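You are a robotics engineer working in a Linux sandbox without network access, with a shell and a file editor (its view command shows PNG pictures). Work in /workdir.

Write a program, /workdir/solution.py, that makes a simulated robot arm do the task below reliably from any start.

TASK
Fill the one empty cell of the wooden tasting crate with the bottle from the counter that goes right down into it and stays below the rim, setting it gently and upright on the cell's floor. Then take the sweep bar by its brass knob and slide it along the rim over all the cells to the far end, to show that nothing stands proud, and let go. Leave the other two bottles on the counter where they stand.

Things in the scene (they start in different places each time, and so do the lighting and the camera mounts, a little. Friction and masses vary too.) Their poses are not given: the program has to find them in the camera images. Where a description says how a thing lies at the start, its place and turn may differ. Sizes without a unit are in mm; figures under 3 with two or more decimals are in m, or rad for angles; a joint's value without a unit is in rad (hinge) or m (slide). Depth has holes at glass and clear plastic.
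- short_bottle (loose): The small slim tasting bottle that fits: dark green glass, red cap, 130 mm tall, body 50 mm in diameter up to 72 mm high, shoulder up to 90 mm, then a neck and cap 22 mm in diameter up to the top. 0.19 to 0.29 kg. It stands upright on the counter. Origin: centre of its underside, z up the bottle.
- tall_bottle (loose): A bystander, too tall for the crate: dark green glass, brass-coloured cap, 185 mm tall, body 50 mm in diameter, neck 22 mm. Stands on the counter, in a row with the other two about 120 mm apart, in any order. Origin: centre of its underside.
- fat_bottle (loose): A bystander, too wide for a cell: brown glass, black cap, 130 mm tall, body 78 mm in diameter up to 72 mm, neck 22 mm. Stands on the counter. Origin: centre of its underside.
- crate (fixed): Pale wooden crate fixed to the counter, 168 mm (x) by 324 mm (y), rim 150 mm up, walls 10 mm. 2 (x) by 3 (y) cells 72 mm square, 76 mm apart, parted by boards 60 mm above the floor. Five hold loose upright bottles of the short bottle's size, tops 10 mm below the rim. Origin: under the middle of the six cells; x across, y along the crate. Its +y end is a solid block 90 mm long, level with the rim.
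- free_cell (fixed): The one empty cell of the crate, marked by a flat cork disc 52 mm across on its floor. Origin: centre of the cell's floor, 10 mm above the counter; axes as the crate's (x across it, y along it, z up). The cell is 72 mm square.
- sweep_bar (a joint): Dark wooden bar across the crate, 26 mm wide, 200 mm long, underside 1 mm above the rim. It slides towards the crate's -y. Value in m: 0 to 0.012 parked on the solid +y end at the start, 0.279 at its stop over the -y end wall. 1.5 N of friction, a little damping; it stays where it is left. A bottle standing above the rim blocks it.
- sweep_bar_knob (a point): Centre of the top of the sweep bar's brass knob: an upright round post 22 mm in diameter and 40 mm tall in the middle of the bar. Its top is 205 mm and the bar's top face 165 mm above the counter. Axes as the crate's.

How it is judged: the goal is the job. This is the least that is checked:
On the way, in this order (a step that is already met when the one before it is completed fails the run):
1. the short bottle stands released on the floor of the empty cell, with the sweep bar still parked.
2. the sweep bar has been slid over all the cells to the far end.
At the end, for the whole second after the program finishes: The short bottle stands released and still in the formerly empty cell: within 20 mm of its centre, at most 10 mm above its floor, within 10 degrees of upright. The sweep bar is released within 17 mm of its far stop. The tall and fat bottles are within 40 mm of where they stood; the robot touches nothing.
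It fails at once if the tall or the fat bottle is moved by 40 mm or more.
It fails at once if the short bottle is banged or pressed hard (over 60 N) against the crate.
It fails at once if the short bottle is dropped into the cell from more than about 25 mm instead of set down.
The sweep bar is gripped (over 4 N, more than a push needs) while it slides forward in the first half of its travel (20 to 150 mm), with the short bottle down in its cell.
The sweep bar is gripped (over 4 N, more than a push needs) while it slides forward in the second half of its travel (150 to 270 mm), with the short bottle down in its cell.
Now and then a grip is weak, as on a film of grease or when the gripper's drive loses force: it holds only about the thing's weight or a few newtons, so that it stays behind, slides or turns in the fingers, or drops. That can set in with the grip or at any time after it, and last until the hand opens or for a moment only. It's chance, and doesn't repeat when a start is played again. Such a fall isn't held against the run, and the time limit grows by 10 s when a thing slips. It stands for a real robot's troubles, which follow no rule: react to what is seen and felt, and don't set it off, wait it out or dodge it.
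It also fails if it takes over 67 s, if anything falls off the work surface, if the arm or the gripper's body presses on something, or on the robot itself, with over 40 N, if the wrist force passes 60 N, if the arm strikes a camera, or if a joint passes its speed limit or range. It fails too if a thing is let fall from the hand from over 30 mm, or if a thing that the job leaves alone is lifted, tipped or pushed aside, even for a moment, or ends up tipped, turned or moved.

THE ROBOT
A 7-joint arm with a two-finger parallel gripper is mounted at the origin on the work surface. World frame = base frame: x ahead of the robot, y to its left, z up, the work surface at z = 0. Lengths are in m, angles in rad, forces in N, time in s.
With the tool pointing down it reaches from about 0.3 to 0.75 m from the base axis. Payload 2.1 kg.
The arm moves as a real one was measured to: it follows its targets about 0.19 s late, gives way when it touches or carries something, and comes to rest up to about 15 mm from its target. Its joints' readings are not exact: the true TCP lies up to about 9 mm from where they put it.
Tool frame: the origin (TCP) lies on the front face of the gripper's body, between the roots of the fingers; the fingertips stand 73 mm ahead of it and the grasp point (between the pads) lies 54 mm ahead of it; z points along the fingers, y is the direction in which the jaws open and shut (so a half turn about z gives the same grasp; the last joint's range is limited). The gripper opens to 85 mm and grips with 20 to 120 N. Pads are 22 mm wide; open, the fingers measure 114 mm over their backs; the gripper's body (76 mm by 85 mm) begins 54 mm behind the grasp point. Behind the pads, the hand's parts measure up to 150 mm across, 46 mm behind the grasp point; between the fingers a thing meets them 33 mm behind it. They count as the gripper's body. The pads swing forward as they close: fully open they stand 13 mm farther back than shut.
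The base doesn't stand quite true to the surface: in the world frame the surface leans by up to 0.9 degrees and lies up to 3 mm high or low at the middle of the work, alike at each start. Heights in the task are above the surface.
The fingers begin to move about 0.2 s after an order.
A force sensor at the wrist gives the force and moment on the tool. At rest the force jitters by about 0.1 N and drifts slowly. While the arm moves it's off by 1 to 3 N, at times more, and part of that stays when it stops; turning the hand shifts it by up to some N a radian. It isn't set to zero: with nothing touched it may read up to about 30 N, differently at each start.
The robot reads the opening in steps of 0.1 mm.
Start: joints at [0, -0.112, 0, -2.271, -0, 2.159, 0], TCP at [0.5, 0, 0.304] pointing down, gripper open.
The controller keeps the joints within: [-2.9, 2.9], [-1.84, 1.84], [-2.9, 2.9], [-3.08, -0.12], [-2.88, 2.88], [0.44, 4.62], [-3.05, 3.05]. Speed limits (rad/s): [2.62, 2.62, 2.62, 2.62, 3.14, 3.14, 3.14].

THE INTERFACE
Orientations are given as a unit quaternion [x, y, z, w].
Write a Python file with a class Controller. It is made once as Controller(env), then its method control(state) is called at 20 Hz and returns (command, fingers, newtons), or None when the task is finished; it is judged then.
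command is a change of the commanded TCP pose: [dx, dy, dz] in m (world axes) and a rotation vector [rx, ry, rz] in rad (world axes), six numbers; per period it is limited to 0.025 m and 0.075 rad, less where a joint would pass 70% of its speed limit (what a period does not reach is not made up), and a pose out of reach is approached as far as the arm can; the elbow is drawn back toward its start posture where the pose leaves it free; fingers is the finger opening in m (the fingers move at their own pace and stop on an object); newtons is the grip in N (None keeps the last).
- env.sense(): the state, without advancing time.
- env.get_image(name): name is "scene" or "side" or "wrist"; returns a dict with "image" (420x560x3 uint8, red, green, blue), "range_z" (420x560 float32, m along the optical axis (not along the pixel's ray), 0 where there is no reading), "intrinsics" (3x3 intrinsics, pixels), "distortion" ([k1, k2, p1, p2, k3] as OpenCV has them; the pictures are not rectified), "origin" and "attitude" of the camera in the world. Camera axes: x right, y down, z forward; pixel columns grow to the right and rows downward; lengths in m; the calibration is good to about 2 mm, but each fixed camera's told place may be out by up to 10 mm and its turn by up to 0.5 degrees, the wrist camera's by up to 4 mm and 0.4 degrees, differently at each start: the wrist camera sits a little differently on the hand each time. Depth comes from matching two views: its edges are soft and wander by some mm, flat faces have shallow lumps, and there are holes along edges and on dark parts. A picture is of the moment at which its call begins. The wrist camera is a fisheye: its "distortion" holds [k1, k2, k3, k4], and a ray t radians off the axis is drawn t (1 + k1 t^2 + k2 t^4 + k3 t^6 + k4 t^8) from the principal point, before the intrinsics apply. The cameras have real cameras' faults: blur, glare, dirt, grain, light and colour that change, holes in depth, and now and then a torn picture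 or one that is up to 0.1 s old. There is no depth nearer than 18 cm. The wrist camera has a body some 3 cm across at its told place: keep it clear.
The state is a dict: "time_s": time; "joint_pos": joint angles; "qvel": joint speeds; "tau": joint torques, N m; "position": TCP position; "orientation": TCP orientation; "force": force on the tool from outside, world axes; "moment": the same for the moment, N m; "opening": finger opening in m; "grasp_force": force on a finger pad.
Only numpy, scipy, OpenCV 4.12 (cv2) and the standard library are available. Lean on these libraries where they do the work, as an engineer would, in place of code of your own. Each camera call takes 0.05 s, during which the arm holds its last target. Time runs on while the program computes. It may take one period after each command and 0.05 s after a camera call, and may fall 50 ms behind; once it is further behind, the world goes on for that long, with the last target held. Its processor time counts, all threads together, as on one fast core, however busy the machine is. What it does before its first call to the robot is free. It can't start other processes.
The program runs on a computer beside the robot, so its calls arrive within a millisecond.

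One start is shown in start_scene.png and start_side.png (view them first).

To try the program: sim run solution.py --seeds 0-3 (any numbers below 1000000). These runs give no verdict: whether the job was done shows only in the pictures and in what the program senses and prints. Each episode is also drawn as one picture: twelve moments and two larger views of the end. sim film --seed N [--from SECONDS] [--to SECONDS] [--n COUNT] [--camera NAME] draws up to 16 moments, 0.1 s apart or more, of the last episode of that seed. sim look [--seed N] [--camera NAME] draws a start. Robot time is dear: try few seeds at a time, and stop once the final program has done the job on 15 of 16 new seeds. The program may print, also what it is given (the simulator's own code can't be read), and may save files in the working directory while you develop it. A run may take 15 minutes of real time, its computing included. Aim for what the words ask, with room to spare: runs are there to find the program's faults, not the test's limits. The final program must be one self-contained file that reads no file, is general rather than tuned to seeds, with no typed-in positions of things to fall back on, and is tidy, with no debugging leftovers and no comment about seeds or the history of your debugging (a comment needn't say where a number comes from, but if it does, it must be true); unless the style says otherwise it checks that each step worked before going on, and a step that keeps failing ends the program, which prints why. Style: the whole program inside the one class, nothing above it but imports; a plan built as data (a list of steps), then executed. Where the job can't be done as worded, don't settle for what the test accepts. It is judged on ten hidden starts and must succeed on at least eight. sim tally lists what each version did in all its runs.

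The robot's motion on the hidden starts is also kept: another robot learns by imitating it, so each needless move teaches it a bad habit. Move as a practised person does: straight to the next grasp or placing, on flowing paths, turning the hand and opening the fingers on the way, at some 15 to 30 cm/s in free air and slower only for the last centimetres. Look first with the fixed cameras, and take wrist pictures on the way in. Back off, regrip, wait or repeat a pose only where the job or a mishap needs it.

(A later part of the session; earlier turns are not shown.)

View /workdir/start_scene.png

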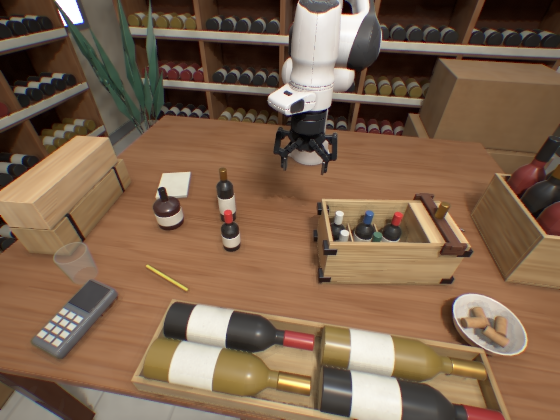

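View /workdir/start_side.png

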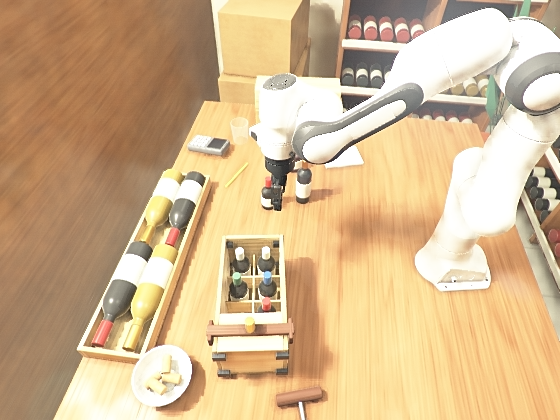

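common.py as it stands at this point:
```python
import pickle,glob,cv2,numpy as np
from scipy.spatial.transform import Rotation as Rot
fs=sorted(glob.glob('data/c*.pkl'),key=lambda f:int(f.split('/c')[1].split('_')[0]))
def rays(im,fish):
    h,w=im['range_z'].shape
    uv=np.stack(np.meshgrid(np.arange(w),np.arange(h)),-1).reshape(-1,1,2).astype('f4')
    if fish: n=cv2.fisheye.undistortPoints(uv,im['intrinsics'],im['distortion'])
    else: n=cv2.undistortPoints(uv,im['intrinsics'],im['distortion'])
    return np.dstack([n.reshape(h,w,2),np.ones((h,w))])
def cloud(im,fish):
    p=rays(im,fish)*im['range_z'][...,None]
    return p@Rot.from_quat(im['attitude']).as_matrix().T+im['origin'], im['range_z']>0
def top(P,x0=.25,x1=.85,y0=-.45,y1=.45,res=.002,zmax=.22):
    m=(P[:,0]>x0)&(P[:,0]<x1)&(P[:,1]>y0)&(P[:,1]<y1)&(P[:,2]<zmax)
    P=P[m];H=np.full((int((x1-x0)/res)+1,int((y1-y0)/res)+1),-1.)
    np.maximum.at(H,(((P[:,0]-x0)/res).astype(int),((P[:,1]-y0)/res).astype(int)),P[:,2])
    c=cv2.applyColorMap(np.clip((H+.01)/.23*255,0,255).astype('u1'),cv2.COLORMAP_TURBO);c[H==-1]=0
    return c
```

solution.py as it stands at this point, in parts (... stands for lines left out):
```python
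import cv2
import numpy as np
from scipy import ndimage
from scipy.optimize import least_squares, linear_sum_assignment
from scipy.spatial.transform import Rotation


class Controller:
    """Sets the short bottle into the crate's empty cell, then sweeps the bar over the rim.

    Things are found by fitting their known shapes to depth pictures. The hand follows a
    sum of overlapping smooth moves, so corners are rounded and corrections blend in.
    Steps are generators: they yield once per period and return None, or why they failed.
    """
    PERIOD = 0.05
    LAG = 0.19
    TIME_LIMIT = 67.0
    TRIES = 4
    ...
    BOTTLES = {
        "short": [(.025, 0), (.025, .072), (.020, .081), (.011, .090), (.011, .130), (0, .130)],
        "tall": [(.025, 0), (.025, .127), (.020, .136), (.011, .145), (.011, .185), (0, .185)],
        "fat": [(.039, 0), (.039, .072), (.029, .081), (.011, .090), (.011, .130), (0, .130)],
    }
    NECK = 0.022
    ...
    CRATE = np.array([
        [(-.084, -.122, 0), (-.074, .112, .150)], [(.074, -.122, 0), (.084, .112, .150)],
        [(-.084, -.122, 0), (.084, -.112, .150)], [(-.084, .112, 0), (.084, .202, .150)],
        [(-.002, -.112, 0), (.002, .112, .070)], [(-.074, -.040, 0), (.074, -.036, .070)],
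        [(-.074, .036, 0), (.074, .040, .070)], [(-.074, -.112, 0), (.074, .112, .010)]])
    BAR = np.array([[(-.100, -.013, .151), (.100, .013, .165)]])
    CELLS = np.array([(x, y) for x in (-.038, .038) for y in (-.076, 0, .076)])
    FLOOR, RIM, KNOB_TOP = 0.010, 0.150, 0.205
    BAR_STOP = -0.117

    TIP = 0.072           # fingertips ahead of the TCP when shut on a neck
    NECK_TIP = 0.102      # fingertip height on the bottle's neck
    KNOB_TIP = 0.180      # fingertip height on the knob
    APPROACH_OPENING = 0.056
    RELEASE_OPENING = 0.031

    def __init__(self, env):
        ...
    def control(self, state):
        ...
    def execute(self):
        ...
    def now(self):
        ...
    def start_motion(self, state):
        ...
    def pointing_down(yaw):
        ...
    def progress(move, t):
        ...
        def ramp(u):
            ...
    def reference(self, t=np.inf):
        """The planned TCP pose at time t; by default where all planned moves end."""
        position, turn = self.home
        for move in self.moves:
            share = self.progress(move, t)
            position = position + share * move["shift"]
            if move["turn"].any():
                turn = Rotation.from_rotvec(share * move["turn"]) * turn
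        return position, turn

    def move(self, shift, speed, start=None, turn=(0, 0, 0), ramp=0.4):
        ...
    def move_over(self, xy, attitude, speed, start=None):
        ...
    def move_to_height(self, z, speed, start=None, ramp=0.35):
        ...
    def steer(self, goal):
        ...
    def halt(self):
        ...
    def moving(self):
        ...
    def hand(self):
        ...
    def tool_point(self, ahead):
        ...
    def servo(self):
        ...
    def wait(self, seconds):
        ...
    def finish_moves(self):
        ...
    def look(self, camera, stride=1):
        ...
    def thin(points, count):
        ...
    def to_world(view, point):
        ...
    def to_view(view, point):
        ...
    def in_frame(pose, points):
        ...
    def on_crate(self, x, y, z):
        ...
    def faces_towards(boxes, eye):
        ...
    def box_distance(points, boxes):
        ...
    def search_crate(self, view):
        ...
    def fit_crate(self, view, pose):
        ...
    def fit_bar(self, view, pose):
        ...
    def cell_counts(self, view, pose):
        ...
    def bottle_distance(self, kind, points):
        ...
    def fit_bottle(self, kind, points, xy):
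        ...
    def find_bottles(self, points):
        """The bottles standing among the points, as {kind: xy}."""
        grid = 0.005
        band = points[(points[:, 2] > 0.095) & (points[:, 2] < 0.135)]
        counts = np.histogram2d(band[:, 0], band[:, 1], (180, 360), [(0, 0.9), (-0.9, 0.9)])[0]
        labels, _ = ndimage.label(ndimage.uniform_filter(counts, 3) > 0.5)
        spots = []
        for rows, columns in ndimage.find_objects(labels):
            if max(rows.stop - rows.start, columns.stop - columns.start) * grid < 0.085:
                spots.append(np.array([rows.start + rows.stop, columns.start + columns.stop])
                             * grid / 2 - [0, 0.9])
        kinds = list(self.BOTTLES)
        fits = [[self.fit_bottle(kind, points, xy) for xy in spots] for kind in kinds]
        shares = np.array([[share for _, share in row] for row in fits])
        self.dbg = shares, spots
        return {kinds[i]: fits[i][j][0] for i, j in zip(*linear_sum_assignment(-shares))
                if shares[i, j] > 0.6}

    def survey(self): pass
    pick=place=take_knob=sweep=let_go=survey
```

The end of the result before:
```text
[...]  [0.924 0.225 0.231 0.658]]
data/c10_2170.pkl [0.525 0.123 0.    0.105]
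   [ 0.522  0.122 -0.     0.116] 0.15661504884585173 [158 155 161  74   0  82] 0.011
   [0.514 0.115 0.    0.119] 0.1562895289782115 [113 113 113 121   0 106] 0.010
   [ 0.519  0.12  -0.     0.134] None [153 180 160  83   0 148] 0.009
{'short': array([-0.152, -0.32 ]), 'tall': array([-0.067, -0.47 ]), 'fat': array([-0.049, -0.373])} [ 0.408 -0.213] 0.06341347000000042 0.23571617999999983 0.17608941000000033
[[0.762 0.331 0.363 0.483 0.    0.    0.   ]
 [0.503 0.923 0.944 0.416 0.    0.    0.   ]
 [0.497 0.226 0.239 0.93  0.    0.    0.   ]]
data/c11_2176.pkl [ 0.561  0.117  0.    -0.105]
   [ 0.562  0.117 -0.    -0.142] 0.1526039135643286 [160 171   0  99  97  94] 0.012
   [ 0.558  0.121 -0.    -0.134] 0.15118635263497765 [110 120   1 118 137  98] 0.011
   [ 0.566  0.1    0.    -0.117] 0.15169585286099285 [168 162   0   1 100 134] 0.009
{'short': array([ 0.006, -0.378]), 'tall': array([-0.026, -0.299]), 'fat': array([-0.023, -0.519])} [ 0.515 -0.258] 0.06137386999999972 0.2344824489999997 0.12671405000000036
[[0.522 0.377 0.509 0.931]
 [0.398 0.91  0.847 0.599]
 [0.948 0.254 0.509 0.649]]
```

```bash
cd /workdir; python3 - <<'E'
s=open('solution.py').read()
s=s[:s.index("    def survey(self): pass")]
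s=s.replace("        self.dbg = shares, spots\n","")
s=s.replace("""            position = position + share * move["shift"]
            if move["turn"].any():
                turn = Rotation.from_rotvec(share * move["turn"]) * turn""","""            position = position + np.multiply.outer(share, move["shift"])
            if move["turn"].any():
                turn = Rotation.from_rotvec(np.multiply.outer(share, move["turn"])) * turn""")
s=s.replace("""    TIP = 0.072 ""","""    # What must stay clear of things, as boxes in the tool frame.
    HAND = np.array([
        [(-.014, -.043, .025), (.014, .043, .073)], [(-.020, -.062, -.02), (.020, .062, .030)],
        [(-.040, -.045, -.10), (.040, .045, .005)], [(-.105, -.020, -.10), (0, .045, -.050)]])
    HELD_BOTTLE = np.array([[(-.025, -.025, .084), (.025, .025, .174)]])

    TIP = 0.072 """)
s+='''    def crate_in_view(self, view, pose):
        rim = np.array([0, 0, self.RIM])
        return np.r_[self.to_view(view, pose[:3] + rim) - rim, pose[3]]

    def crate_in_world(self, view, pose):
        rim = np.array([0, 0, self.RIM])
        return np.r_[self.to_world(view, pose[:3] + rim) - rim, pose[3]]

    def sight_crate(self):
        """Update the crate's pose from a wrist picture; the median rejects stale ones."""
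        view = self.look("wrist", 3)
        pose = view and self.fit_crate(view, self.crate_in_view(view, self.crate))
        if pose is not None:
            self.crate_sightings.append(self.crate_in_world(view, pose))
            self.crate = np.median(self.crate_sightings[-3:], axis=0)

    def sight_bottle(self):
        """Update the short bottle's place from a wrist picture."""
        view = self.look("wrist", 3)
        if view is None:
            return
        xy, share = self.fit_bottle("short", view["points"], self.to_view(view, self.bottle)[:2])
        if share > 0.8:
            neck = np.array([0, 0, self.NECK_TIP])
            self.bottle_sightings.append(self.to_world(view, np.r_[xy, 0] + neck) - neck)
            self.bottle = np.median(self.bottle_sightings[-3:], axis=0)

    # ------------------------------------------------------------------ clearance

    def obstacles(self):
        """Points along the upper edges of the crate, the bar and the other two bottles."""
        angles = np.linspace(0, 2 * np.pi, 8, endpoint=False)
        ring = np.c_[np.cos(angles), np.sin(angles), np.zeros(8)]
        points = [self.on_crate(0, self.bar, self.KNOB_TOP) + 0.011 * ring]
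        for x, y0, y1, z in ((.084, -.122, .202, self.RIM), (.1, self.bar - .013, self.bar + .013, .165)):
            corners = [self.on_crate(*xy, z) for xy in ((-x, y0), (x, y0), (x, y1), (-x, y1))]
            points += [np.linspace(corners[i - 1], corners[i], 14) for i in range(4)]
        for kind, xy in self.bystanders.items():
            points += [[*xy, z] + radius * ring for radius, z in self.BOTTLES[kind][1:-1]]
        return np.vstack(points)

    def clearance(self, positions, turns, boxes, points):
        """The least gap between the points and the tool's boxes at each pose."""
        local = (points - positions[:, None]) @ turns.as_matrix()
        return self.box_distance(local[:, :, None], boxes).min(axis=(1, 2))

    def start_when_clear(self, add_move, first, last, boxes):
        """Add a move at the earliest start from which its path keeps clear of things."""
        points = self.obstacles()
        for start in np.arange(first, last, 0.1):
            move = add_move(start)
            times = np.linspace(start, min(move["end"], last + 0.3), 10)
            gaps = self.clearance(*self.reference(times), boxes, points)
            if gaps.min() >= min(0.02, gaps[0] - 0.002, gaps[-1] - 0.002):
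                return move
            self.moves.pop()
        return add_move(last)

    def grasp_yaw(self):
        """The turn of the hand nearest the crate's that leaves room around the bottle."""
        yaws = self.crate[3] + np.radians(np.arange(-90, 91, 10))
        turns = Rotation.from_euler("xz", np.c_[np.full(len(yaws), np.pi), yaws])
        tcp = np.tile(self.bottle + [0, 0, self.NECK_TIP + self.TIP], (len(yaws), 1))
        gaps = self.clearance(tcp, turns, self.HAND, self.obstacles())
        return yaws[np.argmax(np.minimum(gaps, 0.025) - 0.005 * np.abs(yaws - self.crate[3]))]

    # ------------------------------------------------------------------ steps

    def survey(self):
        """Find the crate, its empty cell, the bar and the bottles with the fixed cameras."""
        views = [view for view in (self.look("scene"), self.look("side")) if view]
        rough = views and self.search_crate(views[0])
        fits = [(view, self.fit_crate(view, rough)) for view in views]
        fits = [(view, pose) for view, pose in fits if pose is not None]
        if not fits:
            return "the crate is not in sight"
        self.crate = np.mean([self.crate_in_world(*fit) for fit in fits], axis=0)
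        self.crate_sightings = [self.crate]

        bars = [y for y in (self.fit_bar(*fit) for fit in fits) if y is not None]
        if not bars:
            return "the sweep bar is not in sight"
        self.bar = np.mean(bars)

        counts = sum(self.cell_counts(*fit) for fit in fits)
        empty = np.flatnonzero(counts < 0.2 * np.median(counts))
        if len(empty) != 1:
            return f"{len(empty)} cells look empty"
        self.cell = self.CELLS[empty[0]]

        # The crate serves as the landmark that brings both cameras' points together.
        outside = []
        for view, pose in fits:
            local = self.in_frame(pose, view["points"])
            local = local[((np.abs(local[:, 0]) > 0.102) | (np.abs(local[:, 1] - 0.04) > 0.172))
                          & (local[:, 2] > 0.012)]
            outside.append(Rotation.from_euler("z", self.crate[3]).apply(local) + [*self.crate[:2], 0])
        self.bystanders = self.find_bottles(np.vstack(outside))
        if "short" not in self.bystanders:
            return "the short bottle is not in sight"
        self.bottle = np.r_[self.bystanders.pop("short"), self.crate[2]]
        self.bottle_sightings = []
        self.sight_crate()
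        yield True

    def pick(self):
        """Come down over the short bottle and grip its neck."""
        def goal():
            return self.bottle + [0, 0, self.NECK_TIP + self.TIP]

        self.opening, self.grip = self.APPROACH_OPENING, 60.0
        over = self.move_over(goal()[:2], self.pointing_down(self.grasp_yaw()), 0.28)
        self.start_when_clear(lambda t: self.move_to_height(goal()[2], 0.13, t),
                              over["end"] - 0.55, over["end"], self.HAND)
        while self.tool_point(self.TIP)[2] > self.bottle[2] + 0.155:
            if np.linalg.norm(self.hand()[0][:2] - self.bottle[:2]) < 0.12:
                self.sight_bottle()
                self.steer(goal())
                yield True
            yield True
        if not self.bottle_sightings:
            self.halt()
            return "the wrist camera does not find the short bottle"
        yield from self.finish_moves()
        yield from self.close()
        if not self.gripping():
            return "the fingers missed the bottle's neck"
        position, turn = self.hand()
        self.held = turn.inv().apply(self.bottle - position)

    def close(self):
        self.trim_on[:] = 0
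        self.opening = 0.0
        until = self.now + 1.2
        while self.now < until and self.state["grasp_force"] < 0.6 * self.grip:
            yield True

    def gripping(self):
        return abs(self.state["opening"] - self.NECK) < 0.005

    def place(self):
        """Carry the bottle over the rim and lower it until the cell's floor is felt."""
        attitude = self.pointing_down(self.crate[3])

        def goal():
            return self.on_crate(*(self.cell - 0.002 * np.sign(self.cell)), self.FLOOR) - attitude.apply(self.held)

        self.trim_on[:] = 1
        points = self.obstacles()
        route = np.linspace(self.bottle[:2], goal()[:2], 30)
        below = np.linalg.norm(points[:, None, :2] - route, axis=2).min(1) < 0.05
        top = max(points[below, 2].max(initial=0), self.crate[2] + self.RIM)
        lift = self.move_to_height(top + 0.03 + self.held[2], 0.25)
        over = self.start_when_clear(lambda t: self.move_over(goal()[:2], attitude, 0.26, t),
                                     lift["start"] + 0.3, lift["end"] - 0.2, self.HELD_BOTTLE)
        down = self.move_to_height(goal()[2] + 0.012, 0.15, over["end"] - 0.2)
        while self.tool_point(self.held[2])[2] > self.crate[2] + 0.11 or self.now < over["end"]:
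            if not self.gripping():
                return "the bottle slipped from the fingers"
            if self.now > over["end"] - 0.5:
                self.sight_crate()
                self.steer(goal() + [0, 0, 0.012])
                yield True
            yield True
        self.move([0, 0, -0.025], 0.03, down["end"] - 0.25, ramp=0.15)
        forces = []
        while self.moving():
            forces.append(self.state["force"][2])
            if forces[-1] - np.median(forces[-12:]) > 4:
                break
            if self.hand()[0][2] < goal()[2] + 0.01:
                self.trim_on[2] = 0
            yield True
        print("touch", self.hand()[0] - goal(), self.held)
        self.halt()
        self.trim_on[:] = 0
        self.move([0, 0, 0.003], 0.05, ramp=0.1)
        self.opening = self.RELEASE_OPENING
        while self.state["opening"] < self.NECK + 0.005:
            yield True

    def take_knob(self):
        """Rise out of the crate, come down over the knob and grip it."""
        def goal():
            return self.on_crate(0, self.bar, self.KNOB_TIP + self.TIP)

        self.trim_on[:] = 1
        self.grip = 40.0
        rise = self.move_to_height(goal()[2] + 0.045, 0.22)
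        over = self.start_when_clear(
            lambda t: self.move_over(goal()[:2], self.pointing_down(self.crate[3]), 0.25, t),
            rise["start"] + 0.4, rise["end"] - 0.1, self.HAND)
        self.move_to_height(goal()[2], 0.12, over["end"] - 0.25)
        while self.moving():
            if self.tool_point(self.TIP)[2] > self.crate[2] + self.RIM + 0.01:
                self.opening = self.APPROACH_OPENING
            yield True
        yield from self.close()
        if not self.gripping():
            return "the fingers missed the knob"

    def sweep(self):
        """Slide the bar along the rim to its far stop."""
        along = self.on_crate(0, -1, 0) - self.on_crate(0, 0, 0)
        self.trim_on[:] = [0, 0, 1, 1, 1, 1]
        self.move(along * (self.bar - self.BAR_STOP - 0.012), 0.17)
        self.move(along * 0.02, 0.04, self.moves[-1]["end"] - 0.25, ramp=0.15)
        yield from self.finish_moves()

    def let_go(self):
        """Open the fingers and lift the hand clear."""
        self.opening = 0.04
        while self.state["opening"] < self.NECK + 0.005:
            yield True
        self.move([0, 0, 0.06], 0.2)
        yield from self.finish_moves()
'''
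open('solution.py','w').write(s)
E
mkdir -p logs; cat > mk.sh <<'E'
#!/bin/bash
# builds dev.py = solution.py + logging
sed 's/^class Controller:/class Base:/' solution.py > dev.py; cat wrap.py >> dev.py
E
chmod +x mk.sh; cat > wrap.py <<'E'


import pickle, os, traceback
class Proxy:
    def __init__(s, env): s.env=env; s.pics=[]
    def sense(s): return s.env.sense()
    def get_image(s,n):
        st=s.env.sense(); p=s.env.get_image(n); s.pics.append((n,st,p)); return p
class Controller(Base):
    def __init__(s, env):
        super().__init__(Proxy(env)); s.log=[]; s.stepname=''
        def wrap(n,a):
            def f():
                s.stepname=n
                return (yield from a())
            return f
        s.plan=[(p[0],wrap(p[0],p[1]))+tuple(p[2:]) for p in s.plan]
    def control(s, st):
        try: r=super().control(st)
        except Exception: print(traceback.format_exc()); r=None
        p,R=s.reference(st['time_s']-s.LAG)
        s.log.append(dict(st=st,step=s.stepname,ref=p,refq=R.as_quat(),trim=s.trim.copy(),cmd=r,crate=getattr(s,'crate',None),bottle=getattr(s,'bottle',None),held=getattr(s,'held',None)))
        if r is None:
            f='logs/%d.pkl'%os.getpid(); print('log',f)
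            pickle.dump(dict(log=s.log,pics=s.env.pics,**{k:getattr(s,k,None) for k in('crate_sightings','bottle_sightings','cell','bar')}),open('/workdir/'+f,'wb'))
        return r
E
cat > show.py <<'E'
from common import *
import sys
np.set_printoptions(precision=1,suppress=True,linewidth=220,floatmode='fixed')
D=pickle.load(open('logs/%s.pkl'%sys.argv[1],'rb'));L=D['log']
a,b,k=(map(float,sys.argv[2:5]) if len(sys.argv)>2 else (0,99,2))
for l in L[::int(k)]:
    st=l['st']
    if a<=st['time_s']<=b: print('%5.2f %-6s'%(st['time_s'],l['step'][:6]),st['position']*1e3,'e',(st['position']-l['ref'])*1e3,np.degrees((Rot.from_quat(st['orientation'])*Rot.from_quat(l['refq']).inv()).as_rotvec()),'F',st['force']-L[0]['st']['force'],'%.1f %.1f'%(st['opening']*1e3,st['grasp_force']))
print(np.array(D['crate_sightings'])*1e3);print(np.array(D['bottle_sightings'])*1e3);print(D['cell']*1e3,D['bar'])
E
./mk.sh; sim run dev.py --seeds 0-1
```

```text
seed 0: ran (15.93 s, 0.48 s of it while the program computed)
  peaks (forces smoothed over 0.04 s; joint_speed as a share of its limit): {'wrist_N': 11.24, 'joint_speed': 0.23}
  printed:
    touch [-0.0008711  -0.00147432  0.00111615] [-0.00337277  0.00222091  0.17010446]
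    Done after 14.6 s.
    log logs/3706.pkl
seed 1: ran (14.52 s, 0.52 s of it while the program computed)
  peaks (forces smoothed over 0.04 s; joint_speed as a share of its limit): {'wrist_N': 11.78, 'joint_speed': 0.4}
  printed:
    touch [ 0.00119736  0.00039939 -0.00108584] [-0.00192069  0.00116184  0.17127738]
    Done after 13.2 s.
    log logs/3705.pkl
seed 0 drawn, picture: /workdir/pics/film_15_0.png
seed 1 drawn, picture: /workdir/pics/film_15_1.png
2 run
```

View /workdir/pics/film_15_0.png

```bash
cd /workdir; python3 show.py 3706; python3 show.py 3705 0 0 1; cat > pics.py <<'E'
from common import *
import sys
D=pickle.load(open('logs/%s.pkl'%sys.argv[1],'rb'))
a,b=map(float,sys.argv[2:4]);T=[]
for n,st,p in D['pics']:
    if a<=st['time_s']<=b:
        z=p['range_z'];lo,hi=(0.15,0.45) if n=='wrist' else (0.5,1.4)
        c=cv2.applyColorMap(np.clip((z-lo)/(hi-lo)*255,0,255).astype('u1'),cv2.COLORMAP_TURBO);c[z==0]=0
        im=np.ascontiguousarray(p['image'][...,::-1]);cv2.putText(im,'%.2f'%st['time_s'],(5,25),0,.8,(0,255,0),2)
        T.append(np.vstack([im,c]))
if len(T)>8: T=[T[i] for i in np.linspace(0,len(T)-1,8).astype(int)]
while len(T)%4: T.append(T[0]*0)
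cv2.imwrite('pics/w.png',cv2.resize(np.vstack([np.hstack(T[i:i+4]) for i in range(0,len(T),4)]),None,fx=.8,fy=.8))
E
python3 pics.py 3706 1.5 12
```

View /workdir/pics/w.png

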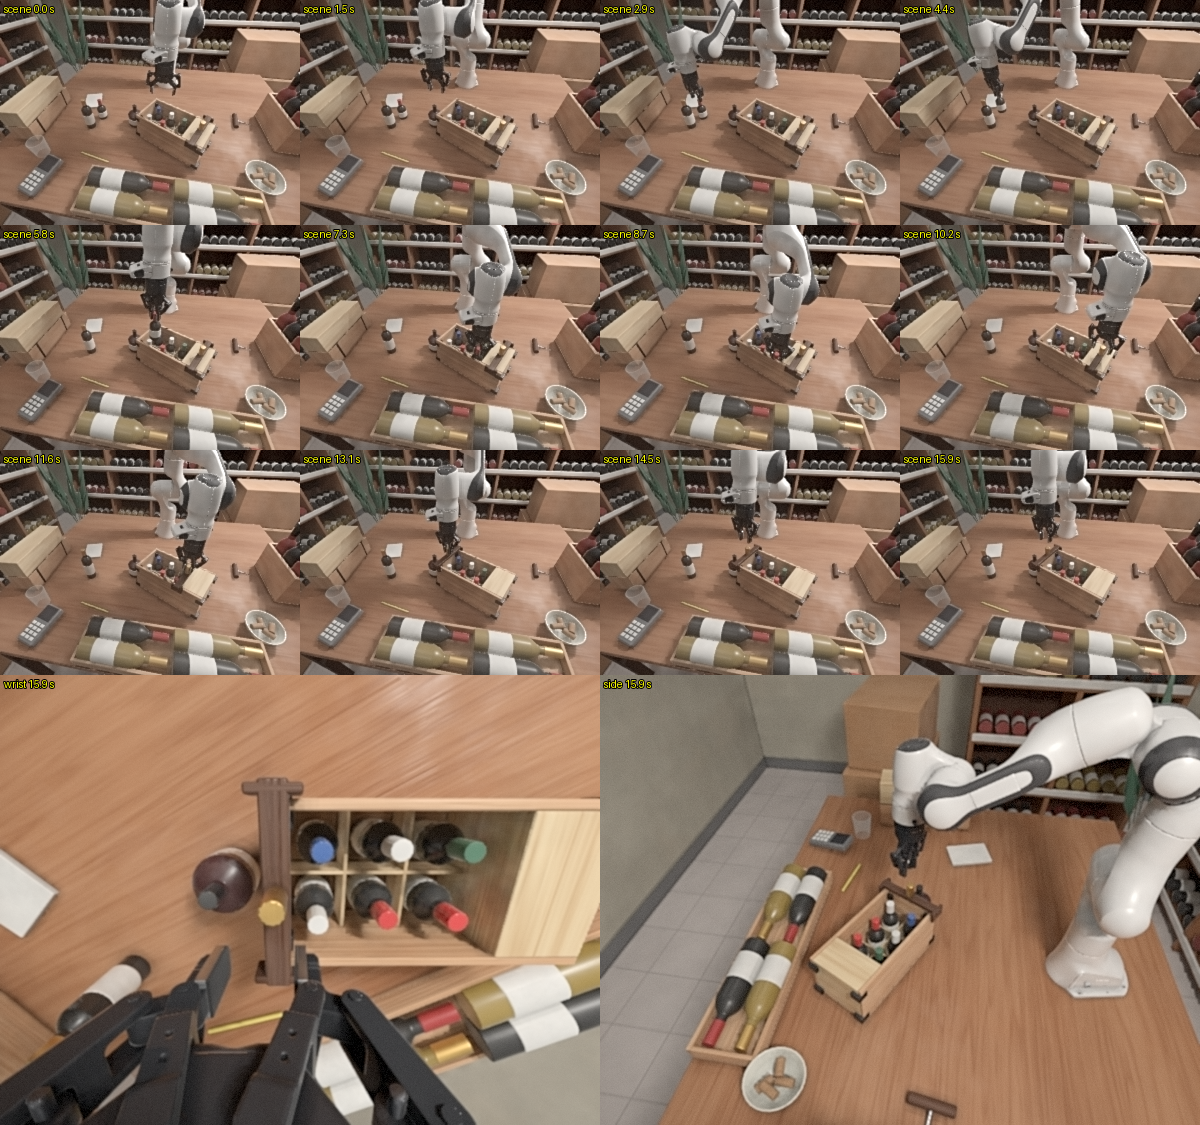

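```text
 0.00 survey [499.9   0.0 301.7] e [0.0 0.0 0.0] [0.0 0.0 0.0] F [0.0 0.0 0.0] 85.4 0.0
 0.73 pick   [499.9  -0.0 301.7] e [ 0.0 -0.0 -0.0] [-0.0 -0.0  0.0] F [-0.0  0.0 -0.0] 85.4 0.0
 0.83 pick   [499.9  -0.0 301.7] e [ 0.0 -0.0  0.0] [-0.0 -0.0 -0.0] F [ 0.0 -0.1  0.1] 85.4 0.0
 0.93 pick   [499.9  -0.2 301.7] e [ 0.1  0.1 -0.0] [0.0 0.0 0.0] F [ 0.0  0.5 -0.4] 79.4 0.0
 1.03 pick   [499.8  -3.8 301.6] e [ 0.8  1.6 -0.1] [ 0.0  0.0 -0.0] F [0.2 2.0 0.4] 65.8 0.0
 1.13 pick   [499.0 -16.4 300.9] e [ 2.4  3.8 -0.8] [ 0.1  0.1 -0.3] F [ 0.7  2.3 -0.2] 56.1 0.0
 1.23 pick   [497.0 -39.5 299.9] e [ 4.2  4.8 -1.8] [ 0.2  0.2 -0.5] F [ 0.5  1.6 -0.2] 56.1 0.0
 1.33 pick   [493.2 -69.8 299.3] e [ 4.8  2.1 -2.4] [ 0.3  0.3 -0.6] F [-0.5  0.6 -0.5] 56.1 0.0
 1.43 pick   [ 487.5 -102.1  299.1] e [ 3.6 -2.5 -2.6] [ 0.4  0.3 -0.6] F [ 1.1 -1.1 -0.5] 56.1 0.0
 1.53 pick   [ 480.1 -132.7  299.0] e [ 0.6 -5.6 -2.7] [ 0.4  0.4 -0.6] F [ 0.2  0.2 -0.4] 56.1 0.0
 1.63 pick   [ 471.7 -160.3  298.9] e [-3.4 -5.5 -2.8] [ 0.4  0.4 -0.4] F [ 0.9 -0.4  0.7] 56.1 0.0
 1.73 pick   [ 463.7 -185.3  300.3] e [-6.8 -2.8 -1.4] [ 0.4  0.2 -0.3] F [ 1.5  0.3 -0.4] 56.1 0.0
 1.83 pick   [ 457.2 -209.1  303.2] e [-9.0  1.0  1.5] [ 0.3 -0.2 -0.1] F [ 0.7  0.1 -0.0] 56.1 0.0
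 1.93 pick   [ 452.2 -233.6  306.2] e [-9.5  4.1  4.5] [ 0.1 -0.6  0.1] F [1.8 0.1 0.6] 56.1 0.0
 2.08 pick   [ 446.3 -271.5  306.7] e [-8.8  7.7  6.1] [-0.4 -0.7  0.6] F [ 0.9 -0.6  0.5] 56.1 0.0
 2.23 pick   [ 441.9 -308.3  298.6] e [-7.3 10.9  8.2] [-0.9 -0.1  1.0] F [ 0.7 -0.2  0.8] 56.1 0.0
 2.38 pick   [ 444.2 -339.8  281.9] e [-8.7  7.7  6.3] [-0.8  0.3  0.7] F [ 0.7 -2.5  0.0] 56.1 0.0
 2.53 pick   [ 450.0 -354.0  258.1] e [-3.8 -1.4  0.9] [-0.5  0.7  0.0] F [ 0.1 -1.6  0.2] 56.1 0.0
 2.68 pick   [ 454.7 -356.7  233.7] e [ 1.6 -4.0 -3.8] [-0.2  0.9 -0.3] F [ 1.3 -0.6 -1.0] 56.1 0.0
 2.83 pick   [ 458.5 -357.4  214.3] e [ 6.6 -4.3 -3.5] [-0.0  0.8 -0.2] F [ 2.0 -0.3 -0.1] 56.1 0.0
 2.93 pick   [ 459.1 -357.4  202.5] e [ 8.0 -4.2 -2.1] [-0.0  0.5 -0.2] F [ 2.1 -0.4  0.2] 56.1 0.0
 3.03 pick   [ 457.5 -356.7  190.5] e [ 7.0 -3.5 -1.2] [ 0.1  0.3 -0.1] F [ 2.0 -1.1  0.5] 56.1 0.0
 3.13 pick   [ 455.0 -355.7  180.6] e [ 4.8 -2.5 -1.2] [ 0.1  0.2 -0.0] F [ 1.3 -0.7 -0.8] 56.1 0.0
 3.23 pick   [ 453.0 -354.8  175.2] e [ 2.9 -1.5 -2.1] [ 0.2  0.2 -0.0] F [ 1.6 -0.9 -0.9] 56.1 0.0
 3.33 pick   [ 452.3 -354.3  173.6] e [ 2.1 -1.0 -3.2] [ 0.2  0.1 -0.0] F [ 1.5 -0.7 -0.3] 56.1 0.0
 3.43 pick   [ 452.5 -354.4  173.3] e [ 2.3 -1.1 -3.5] [ 0.3 -0.1 -0.1] F [ 1.5 -0.7  0.2] 56.1 0.0
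 3.53 pick   [ 452.7 -354.5  173.2] e [ 2.5 -1.2 -3.5] [ 0.3 -0.2 -0.1] F [ 1.5 -0.5 -0.1] 56.1 0.0
 3.63 pick   [ 452.9 -354.4  173.1] e [ 2.7 -1.1 -3.7] [ 0.4 -0.2 -0.1] F [ 1.3 -0.7 -0.4] 42.8 0.0
 3.73 pick   [ 453.0 -354.3  172.9] e [ 2.9 -1.0 -3.8] [ 0.5 -0.3 -0.1] F [ 1.5 -0.6 -0.2] 27.7 0.0
 3.83 place  [ 453.0 -354.5  173.1] e [ 2.8 -1.2 -3.7] [ 0.5 -0.4 -0.2] F [ 1.6 -0.8 -1.8] 20.0 58.6
 3.93 place  [ 452.9 -354.6  173.1] e [ 2.8 -1.3 -3.7] [ 0.6 -0.5 -0.2] F [ 1.1 -1.0 -0.7] 20.0 58.6
 4.03 place  [ 452.9 -354.7  173.3] e [ 2.7 -1.4 -3.8] [ 0.6 -0.6 -0.2] F [ 1.1 -0.6 -3.0] 20.0 58.6
 4.13 place  [ 453.7 -354.8  176.5] e [ 3.6 -1.5 -6.5] [ 0.4 -0.8 -0.1] F [ 1.8 -1.9 -4.2] 20.0 58.6
 4.23 place  [ 454.0 -354.4  187.2] e [  3.8  -1.1 -12.0] [ 0.2 -0.9  0.4] F [ 1.5 -1.4 -4.4] 20.0 58.6
 4.33 place  [ 453.5 -352.6  207.9] e [  3.3   0.4 -15.2] [ 0.2 -0.8  0.8] F [ 0.8 -1.2 -4.2] 20.0 58.7
 4.43 place  [ 454.6 -347.6  236.1] e [  2.7   1.0 -11.9] [ 0.2 -0.7  0.8] F [ 0.3 -1.8 -3.3] 20.0 58.7
 4.53 place  [ 458.1 -335.9  267.2] e [ 1.4 -0.5 -5.8] [ 0.2 -0.7  0.6] F [ 1.5 -1.2 -3.3] 20.0 58.7
 4.63 place  [ 464.2 -316.3  297.4] e [-0.2 -2.1 -0.6] [ 0.3 -0.7  0.4] F [ 1.8 -1.6 -2.7] 20.0 58.7
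 4.73 place  [ 472.7 -290.5  324.8] e [-0.7 -0.7  2.2] [ 0.3 -0.6  0.3] F [ 2.0 -1.8 -0.8] 20.0 58.7
 4.83 place  [ 481.9 -262.2  345.7] e [-0.4  3.2  4.3] [ 0.2 -0.6  0.3] F [ 1.7 -0.8 -1.3] 20.0 58.7
 4.93 place  [ 490.9 -234.6  356.7] e [-0.4  6.4  6.8] [ 0.0 -0.6  0.2] F [ 2.0  0.6 -0.7] 20.0 58.7
 5.03 place  [ 500.0 -209.5  358.9] e [-0.1  7.1  7.9] [-0.0 -0.4  0.2] F [ 2.3 -0.8 -2.6] 20.0 58.7
 5.13 place  [ 508.4 -186.2  356.9] e [-0.6  5.9  5.9] [-0.0 -0.1  0.1] F [ 0.4 -0.9 -3.8] 20.0 58.6
 5.23 place  [ 516.0 -163.7  354.3] e [-2.0  4.0  3.3] [ 0.0  0.2 -0.0] F [ 2.0 -1.6 -2.8] 20.0 58.6
 5.33 place  [ 522.8 -141.0  351.5] e [-4.1  2.3  0.5] [ 0.1  0.5 -0.1] F [ 1.8 -1.0 -3.1] 20.0 58.6
 5.43 place  [ 529.0 -117.7  348.9] e [-6.8  1.1 -2.1] [ 0.1  0.8 -0.1] F [ 1.2 -0.8 -3.1] 20.0 58.6
 5.53 place  [536.3 -94.1 347.7] e [-8.5  0.3 -3.3] [ 0.1  0.8 -0.1] F [ 1.5 -1.0 -2.4] 20.0 58.6
 5.63 place  [545.1 -70.4 348.0] e [-8.6 -0.3 -3.0] [-0.0  0.7 -0.1] F [ 0.4 -0.3 -2.8] 20.0 58.6
 5.73 place  [554.9 -46.4 349.1] e [-7.7 -0.8 -1.8] [-0.1  0.3 -0.1] F [ 2.2 -1.3 -1.7] 20.0 58.6
 5.88 place  [570.4 -10.4 350.9] e [-5.6 -1.4 -0.1] [-0.2 -0.3  0.0] F [ 2.0 -0.7 -1.4] 20.0 58.7
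 6.03 place  [584.0  22.3 351.5] e [-5.4 -5.3  0.5] [-0.2 -0.5  0.0] F [ 1.8 -0.5 -2.3] 20.0 58.7
 6.18 place  [598.3  55.3 352.8] e [-5.3 -6.5  0.4] [-0.2 -0.3  0.1] F [ 1.4  0.1 -1.6] 20.0 58.7
 6.33 place  [610.9  78.8 352.8] e [-1.7 -0.3 -0.7] [-0.0 -0.1  0.1] F [ 1.4  0.5 -1.7] 20.0 58.7
 6.48 place  [617.4  84.5 345.7] e [3.2 4.2 0.0] [0.1 0.3 0.1] F [ 1.4 -0.3 -2.2] 20.0 58.7
 6.63 place  [618.9  82.1 330.3] e [4.2 1.8 4.6] [ 0.0  1.3 -0.1] F [ 1.4 -0.6 -2.5] 20.0 58.6
 6.78 place  [622.0  79.1 308.8] e [ 6.3 -1.1  5.5] [ 0.1  1.3 -0.3] F [ 1.7 -1.2 -2.8] 20.0 58.7
 6.93 place  [622.3  77.6 282.8] e [ 5.8 -2.3  1.9] [ 0.1  0.9 -0.3] F [ 1.8 -0.7 -2.3] 20.0 58.7
 7.03 place  [620.8  77.9 265.5] e [ 4.2 -2.0 -0.3] [ 0.1  0.8 -0.2] F [ 2.2 -1.5 -2.0] 20.0 58.7
 7.13 place  [619.0  78.8 248.1] e [ 2.3 -1.1 -2.6] [ 0.1  0.4 -0.1] F [ 1.1 -0.4 -1.9] 20.0 58.7
 7.23 place  [616.7  79.9 231.4] e [-0.0 -0.0 -4.2] [0.0 0.2 0.0] F [ 1.4  0.3 -3.1] 20.0 58.7
 7.33 place  [614.7  80.6 216.5] e [-2.0  0.8 -4.1] [-0.0  0.1  0.1] F [ 1.7 -0.8 -3.1] 20.0 58.7
 7.43 place  [613.5  80.9 204.1] e [-3.3  1.0 -2.7] [-0.1  0.0  0.1] F [ 1.2 -0.1 -3.3] 20.0 58.7
 7.53 place  [613.2  80.7 195.5] e [-3.5  0.8 -1.8] [-0.1  0.0  0.1] F [ 1.5 -0.2 -3.4] 20.0 58.7
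 7.63 place  [613.8  80.1 190.8] e [-2.9  0.2 -1.1] [-0.1  0.0  0.0] F [ 1.5 -0.5 -3.2] 20.0 58.7
 7.73 place  [614.5  79.4 188.7] e [-2.3 -0.5 -0.1] [-0.2 -0.1 -0.0] F [ 1.5 -0.3 -2.7] 20.0 58.7
 7.83 place  [615.0  78.9 187.4] e [-1.7 -1.0  1.5] [-0.3 -0.2 -0.1] F [ 1.5 -0.5 -2.4] 20.0 58.7
 7.93 place  [615.5  78.6 185.6] e [-1.3 -1.2  2.7] [-0.3 -0.2 -0.1] F [ 1.6 -0.2 -2.3] 20.0 58.7
 8.03 place  [615.9  78.4 185.0] e [-0.9 -1.5  5.2] [-0.4 -0.3 -0.1] F [ 0.5 -0.8  1.6] 20.0 59.1
 8.13 place  [615.9  78.6 185.0] e [-0.8 -1.3  8.1] [-0.5 -0.3 -0.1] F [-0.1 -1.1  4.3] 20.0 59.2
 8.23 place  [616.0  78.7 185.0] e [-0.7 -1.1 10.9] [-0.6 -0.3 -0.0] F [-0.2 -0.9  3.8] 20.0 59.1
 8.33 take k [616.3  78.7 184.5] e [-0.5 -1.1  8.5] [-0.6 -0.4 -0.0] F [ 1.6 -1.0  0.1] 30.8 0.0
 8.43 take k [616.6  78.6 184.2] e [-0.2 -1.2  7.0] [-0.7 -0.5 -0.0] F [ 1.3 -0.8  0.1] 31.0 0.0
 8.53 take k [616.6  78.5 184.1] e [-0.1 -1.3  7.0] [-0.8 -0.5  0.0] F [ 1.5 -0.5  0.1] 31.0 0.0
 8.63 take k [617.2  78.6 184.7] e [ 0.4 -1.2  5.6] [-0.8 -0.6  0.0] F [ 1.2 -1.1 -0.9] 31.0 0.0
 8.73 take k [620.2  79.3 188.5] e [ 3.5 -0.6 -0.1] [-0.6 -1.0 -0.1] F [ 1.8 -0.7 -1.0] 31.0 0.2
 8.83 take k [622.9  79.5 198.5] e [ 6.1 -0.3 -8.4] [-0.5 -1.0 -0.4] F [ 1.2 -0.8 -2.4] 31.0 0.2
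 8.93 take k [624.4  79.5 216.5] e [  7.6  -0.4 -12.3] [-0.4 -0.8 -0.6] F [ 0.3 -0.8 -0.9] 31.0 0.0
 9.03 take k [624.9  80.0 241.0] e [ 8.1  0.1 -9.9] [-0.2 -0.7 -0.7] F [ 1.8 -1.7  1.1] 31.0 0.0
 9.13 take k [623.9  82.4 267.6] e [ 7.1  1.0 -5.1] [-0.1 -0.6 -0.6] F [ 2.1 -1.9  1.0] 31.0 0.0
 9.23 take k [621.9  89.9 290.5] e [5.0 0.4 0.0] [-0.0 -0.7 -0.2] F [ 1.5 -1.6  0.8] 31.0 0.0
 9.33 take k [619.5 104.6 304.7] e [ 2.3 -1.6  5.4] [ 0.1 -0.7  0.5] F [ 2.0 -1.9  1.1] 44.2 0.0
 9.43 take k [616.8 125.4 309.4] e [-0.9 -3.0  8.7] [ 0.2 -0.6  0.9] F [ 1.7 -0.4  1.6] 55.8 0.0
 9.53 take k [613.0 148.1 308.8] e [-5.2 -2.0  8.0] [ 0.3 -0.4  1.1] F [ 1.6  0.1 -0.0] 56.1 0.0
 9.63 take k [610.6 166.2 305.5] e [-7.9  1.0  4.9] [ 0.3 -0.2  1.0] F [2.0 0.4 0.7] 56.1 0.0
 9.73 take k [610.0 175.4 299.8] e [-8.6  3.8  2.0] [0.3 0.3 0.8] F [1.3 0.6 0.5] 56.1 0.0
 9.83 take k [609.9 176.7 290.9] e [-8.7  4.2  0.9] [0.2 1.0 0.5] F [1.4 0.0 0.6] 56.1 0.0
 9.93 take k [611.6 174.9 280.0] e [-7.0  2.4  1.4] [0.1 1.5 0.2] F [ 0.7 -0.1 -0.4] 56.1 0.0
10.03 take k [615.1 173.0 268.8] e [-3.5  0.5  1.7] [ 0.2  1.6 -0.1] F [ 1.8  0.4 -1.0] 56.1 0.0
10.13 take k [618.4 171.5 259.3] e [-0.2 -0.9  0.3] [ 0.2  1.5 -0.3] F [ 2.1 -0.5 -1.5] 56.1 0.0
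10.23 take k [620.7 170.8 253.8] e [ 2.1 -1.7 -2.2] [ 0.3  1.3 -0.4] F [ 1.1 -0.4 -0.7] 56.1 0.0
10.33 take k [622.1 170.9 252.5] e [ 3.5 -1.6 -3.3] [ 0.3  1.1 -0.5] F [ 1.8 -0.8 -0.6] 56.1 0.0
10.43 take k [623.1 171.8 252.9] e [ 4.5 -0.7 -2.9] [ 0.4  0.7 -0.4] F [ 1.7 -0.6  0.0] 56.1 0.0
10.53 take k [623.4 173.1 253.1] e [ 4.8  0.6 -2.7] [ 0.4  0.6 -0.3] F [ 1.6 -0.6  0.1] 56.1 0.0
10.63 take k [623.4 173.7 253.2] e [ 4.8  1.2 -2.6] [ 0.3  0.5 -0.2] F [ 1.6 -0.7  0.0] 42.8 0.0
10.73 take k [623.5 173.8 253.1] e [ 4.9  1.3 -2.7] [ 0.3  0.5 -0.2] F [ 1.5 -0.7 -0.2] 27.7 0.0
10.83 sweep  [623.5 173.7 253.3] e [ 4.9  1.2 -2.5] [ 0.2  0.4 -0.2] F [ 0.8 -0.3  0.5] 20.9 40.2
10.93 sweep  [623.5 173.8 253.3] e [ 4.9  1.3 -2.5] [ 0.2  0.4 -0.2] F [ 0.8 -0.7  0.8] 20.9 40.3
11.03 sweep  [623.5 173.7 253.3] e [ 5.0  1.4 -2.5] [ 0.1  0.4 -0.2] F [0.5 0.6 0.5] 20.9 40.2
11.13 sweep  [623.1 173.1 253.3] e [ 6.0  3.6 -2.5] [ 0.1  0.3 -0.2] F [0.9 2.1 0.8] 20.9 40.2
11.23 sweep  [620.7 168.7 253.3] e [ 7.6  7.4 -2.5] [ 0.0  0.1 -0.5] F [0.4 3.6 0.7] 20.9 40.3
11.33 sweep  [615.6 159.5 253.3] e [ 9.1 11.4 -2.5] [-0.3  0.1 -0.5] F [-0.7  3.3 -0.2] 20.9 40.5
11.43 sweep  [608.8 146.5 253.3] e [ 9.8 13.6 -2.5] [-0.5  0.1 -0.4] F [-0.4  3.0 -1.7] 20.9 40.6
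11.53 sweep  [600.9 131.2 253.2] e [ 9.4 13.5 -2.6] [-0.4  0.2 -0.3] F [-1.3  3.1 -1.6] 20.9 40.6
11.63 sweep  [592.6 114.8 253.1] e [ 8.6 12.4 -2.7] [-0.3  0.4 -0.3] F [-1.5  3.0 -0.7] 20.9 40.6
11.73 sweep  [584.1  98.4 253.0] e [ 7.7 11.3 -2.8] [-0.2  0.6 -0.3] F [-0.8  2.7 -1.9] 20.9 40.5
11.83 sweep  [575.8  82.4 252.9] e [ 6.9 10.5 -2.9] [-0.2  0.6 -0.2] F [-2.2  3.1 -2.8] 20.9 40.4
11.93 sweep  [567.6  66.8 252.8] e [ 6.3 10.1 -3.0] [-0.1  0.7 -0.2] F [-0.6  2.9 -3.1] 20.9 40.3
12.03 sweep  [559.4  51.2 252.7] e [ 5.6  9.8 -3.1] [-0.1  0.6 -0.1] F [-1.9  3.0 -4.2] 20.9 40.2
12.13 sweep  [551.2  35.7 252.6] e [ 5.0  9.5 -3.2] [-0.0  0.6 -0.1] F [-1.6  3.5 -4.6] 20.9 40.1
12.23 sweep  [543.0  20.1 252.5] e [ 4.3  9.1 -3.3] [ 0.0  0.6 -0.1] F [-1.8  3.9 -4.3] 20.9 40.0
12.33 sweep  [534.8   4.5 252.4] e [ 3.6  8.8 -3.4] [ 0.0  0.6 -0.1] F [-1.6  4.1 -4.7] 20.9 39.8
12.43 sweep  [526.7 -11.0 252.3] e [ 3.0  8.5 -3.5] [ 0.1  0.6 -0.1] F [-2.1  4.0 -5.5] 20.9 39.7
12.53 sweep  [518.6 -26.4 252.3] e [ 2.4  8.4 -3.5] [ 0.2  0.6 -0.1] F [-1.8  4.8 -6.0] 20.9 39.6
12.63 sweep  [511.0 -40.6 252.2] e [ 2.0  8.6 -3.6] [ 0.3  0.5 -0.1] F [-2.0  3.2 -6.7] 20.9 39.4
12.73 sweep  [504.9 -52.1 252.1] e [ 1.1  7.7 -3.7] [ 0.3  0.4 -0.1] F [-1.3  1.8 -7.8] 20.9 39.4
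12.83 sweep  [500.7 -59.8 252.1] e [ 0.5  7.2 -3.7] [ 0.4  0.3 -0.1] F [-1.0  1.8 -8.4] 20.7 39.4
12.93 sweep  [498.2 -64.3 252.1] e [ 0.2  7.1 -3.7] [ 0.4  0.2 -0.1] F [-0.1  1.7 -9.3] 20.7 39.4
13.03 sweep  [496.7 -67.2 252.1] e [ 0.4  7.8 -3.7] [ 0.4  0.1 -0.1] F [ 0.4  1.8 -9.5] 20.7 39.4
13.13 sweep  [495.3 -69.7 252.1] e [ 0.8  8.8 -3.7] [ 0.4  0.1 -0.1] F [ 0.1  2.0 -9.4] 20.7 39.4
13.23 sweep  [493.9 -72.2 252.1] e [ 1.2  9.8 -3.7] [ 0.5  0.1 -0.1] F [  0.2   1.9 -10.0] 20.7 39.4
13.33 let go [493.1 -73.8 252.1] e [ 0.8  9.2 -3.7] [ 0.5  0.0 -0.1] F [-0.0  1.7 -9.8] 20.7 39.4
13.43 let go [492.8 -74.3 252.1] e [ 0.5  8.7 -3.7] [ 0.5 -0.0 -0.1] F [-0.0  2.5 -9.5] 20.7 39.5
13.53 let go [492.7 -74.3 252.1] e [ 0.5  8.7 -3.7] [ 0.5 -0.1 -0.1] F [ 0.2  2.4 -9.7] 20.7 39.5
13.63 let go [495.6 -75.9 256.2] e [3.3 7.1 0.4] [ 0.2 -1.0 -0.1] F [ 1.4 -0.4 -0.9] 34.2 0.0
13.73 let go [497.2 -78.4 264.3] e [5.0 4.6 8.5] [ 0.0 -2.0 -0.1] F [ 1.4 -0.5  0.5] 40.0 0.0
13.83 let go [497.8 -80.1 270.1] e [ 5.5  2.9 14.3] [-0.1 -2.6 -0.1] F [ 0.9 -1.1  0.6] 40.0 0.0
13.93 let go [498.0 -80.5 272.8] e [ 5.7  2.6 16.0] [-0.2 -2.9 -0.1] F [ 1.1 -0.7  0.2] 40.0 0.0
14.03 let go [498.4 -80.1 275.0] e [ 6.1  2.9 12.9] [-0.3 -3.0 -0.0] F [ 1.1 -0.4 -0.5] 40.0 0.0
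14.13 let go [498.6 -79.7 280.8] e [6.4 3.4 7.9] [-0.2 -2.6  0.1] F [ 1.3 -0.4 -1.0] 40.0 0.0
14.23 let go [499.3 -79.5 291.6] e [7.0 3.5 4.3] [-0.1 -2.3  0.1] F [ 1.3 -0.5 -0.7] 40.0 0.0
14.33 let go [499.9 -79.6 304.8] e [7.7 3.5 3.5] [-0.1 -2.1  0.1] F [ 1.7 -0.5  0.7] 40.0 0.0
14.43 let go [500.0 -79.7 315.8] e [7.7 3.3 4.7] [-0.0 -2.0  0.1] F [ 1.5 -0.5  0.2] 40.0 0.0
14.53 let go [499.5 -79.8 321.3] e [7.3 3.3 6.1] [ 0.0 -1.8  0.1] F [ 1.6 -0.5  1.0] 40.0 0.0
14.63 let go [498.8 -79.7 321.9] e [6.5 3.3 6.1] [ 0.0 -1.6  0.1] F [ 1.7 -0.9 -0.2] 40.0 0.0
[[ 536.5   37.1   -1.9 -482.9]
 [ 545.1   33.3    3.7 -458.0]
 [ 544.1   29.5    3.5 -456.1]
 [ 545.2   29.3    3.8 -457.1]
 [ 546.1   29.3    4.1 -458.1]
 [ 547.1   29.2    4.0 -458.3]
 [ 547.6   29.0    4.0 -458.2]
 [ 547.9   29.0    4.0 -459.1]
 [ 547.7   29.0    3.8 -456.9]
 [ 547.6   29.3    3.8 -459.1]]
[[ 454.4 -352.6    3.7]
 [ 453.0 -352.7    3.5]
 [ 451.7 -353.2    3.1]
 [ 450.6 -353.1    2.9]
 [ 450.2 -353.3    2.8]
 [ 450.1 -353.3    2.7]]
[38.0 76.0] 0.16003537267897444
 0.00 survey [499.9   0.0 301.7] e [0.0 0.0 0.0] [0.0 0.0 0.0] F [0.0 0.0 0.0] 85.4 0.0
[[501.2 178.9  -2.6 418.9]
 [502.2 175.0   2.6 439.2]
 [506.2 175.4   3.2 439.7]
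 [507.2 176.4   3.6 439.6]
 [508.0 177.2   3.9 440.3]
 [508.6 177.6   4.0 437.0]
 [508.9 177.8   4.1 438.2]
 [508.7 177.9   4.2 438.5]
 [508.7 178.0   4.1 439.5]
 [508.7 177.8   4.1 440.6]]
[[558.6 -54.4   2.8]
 [558.6 -54.5   2.8]
 [558.6 -54.5   2.9]
 [558.8 -54.5   2.8]
 [558.7 -55.1   2.7]
 [558.5 -55.3   2.5]
 [558.1 -55.4   2.3]
 [558.1 -55.5   2.2]
 [558.0 -55.6   2.2]]
[-38.0   0.0] 0.16027701011969117
```

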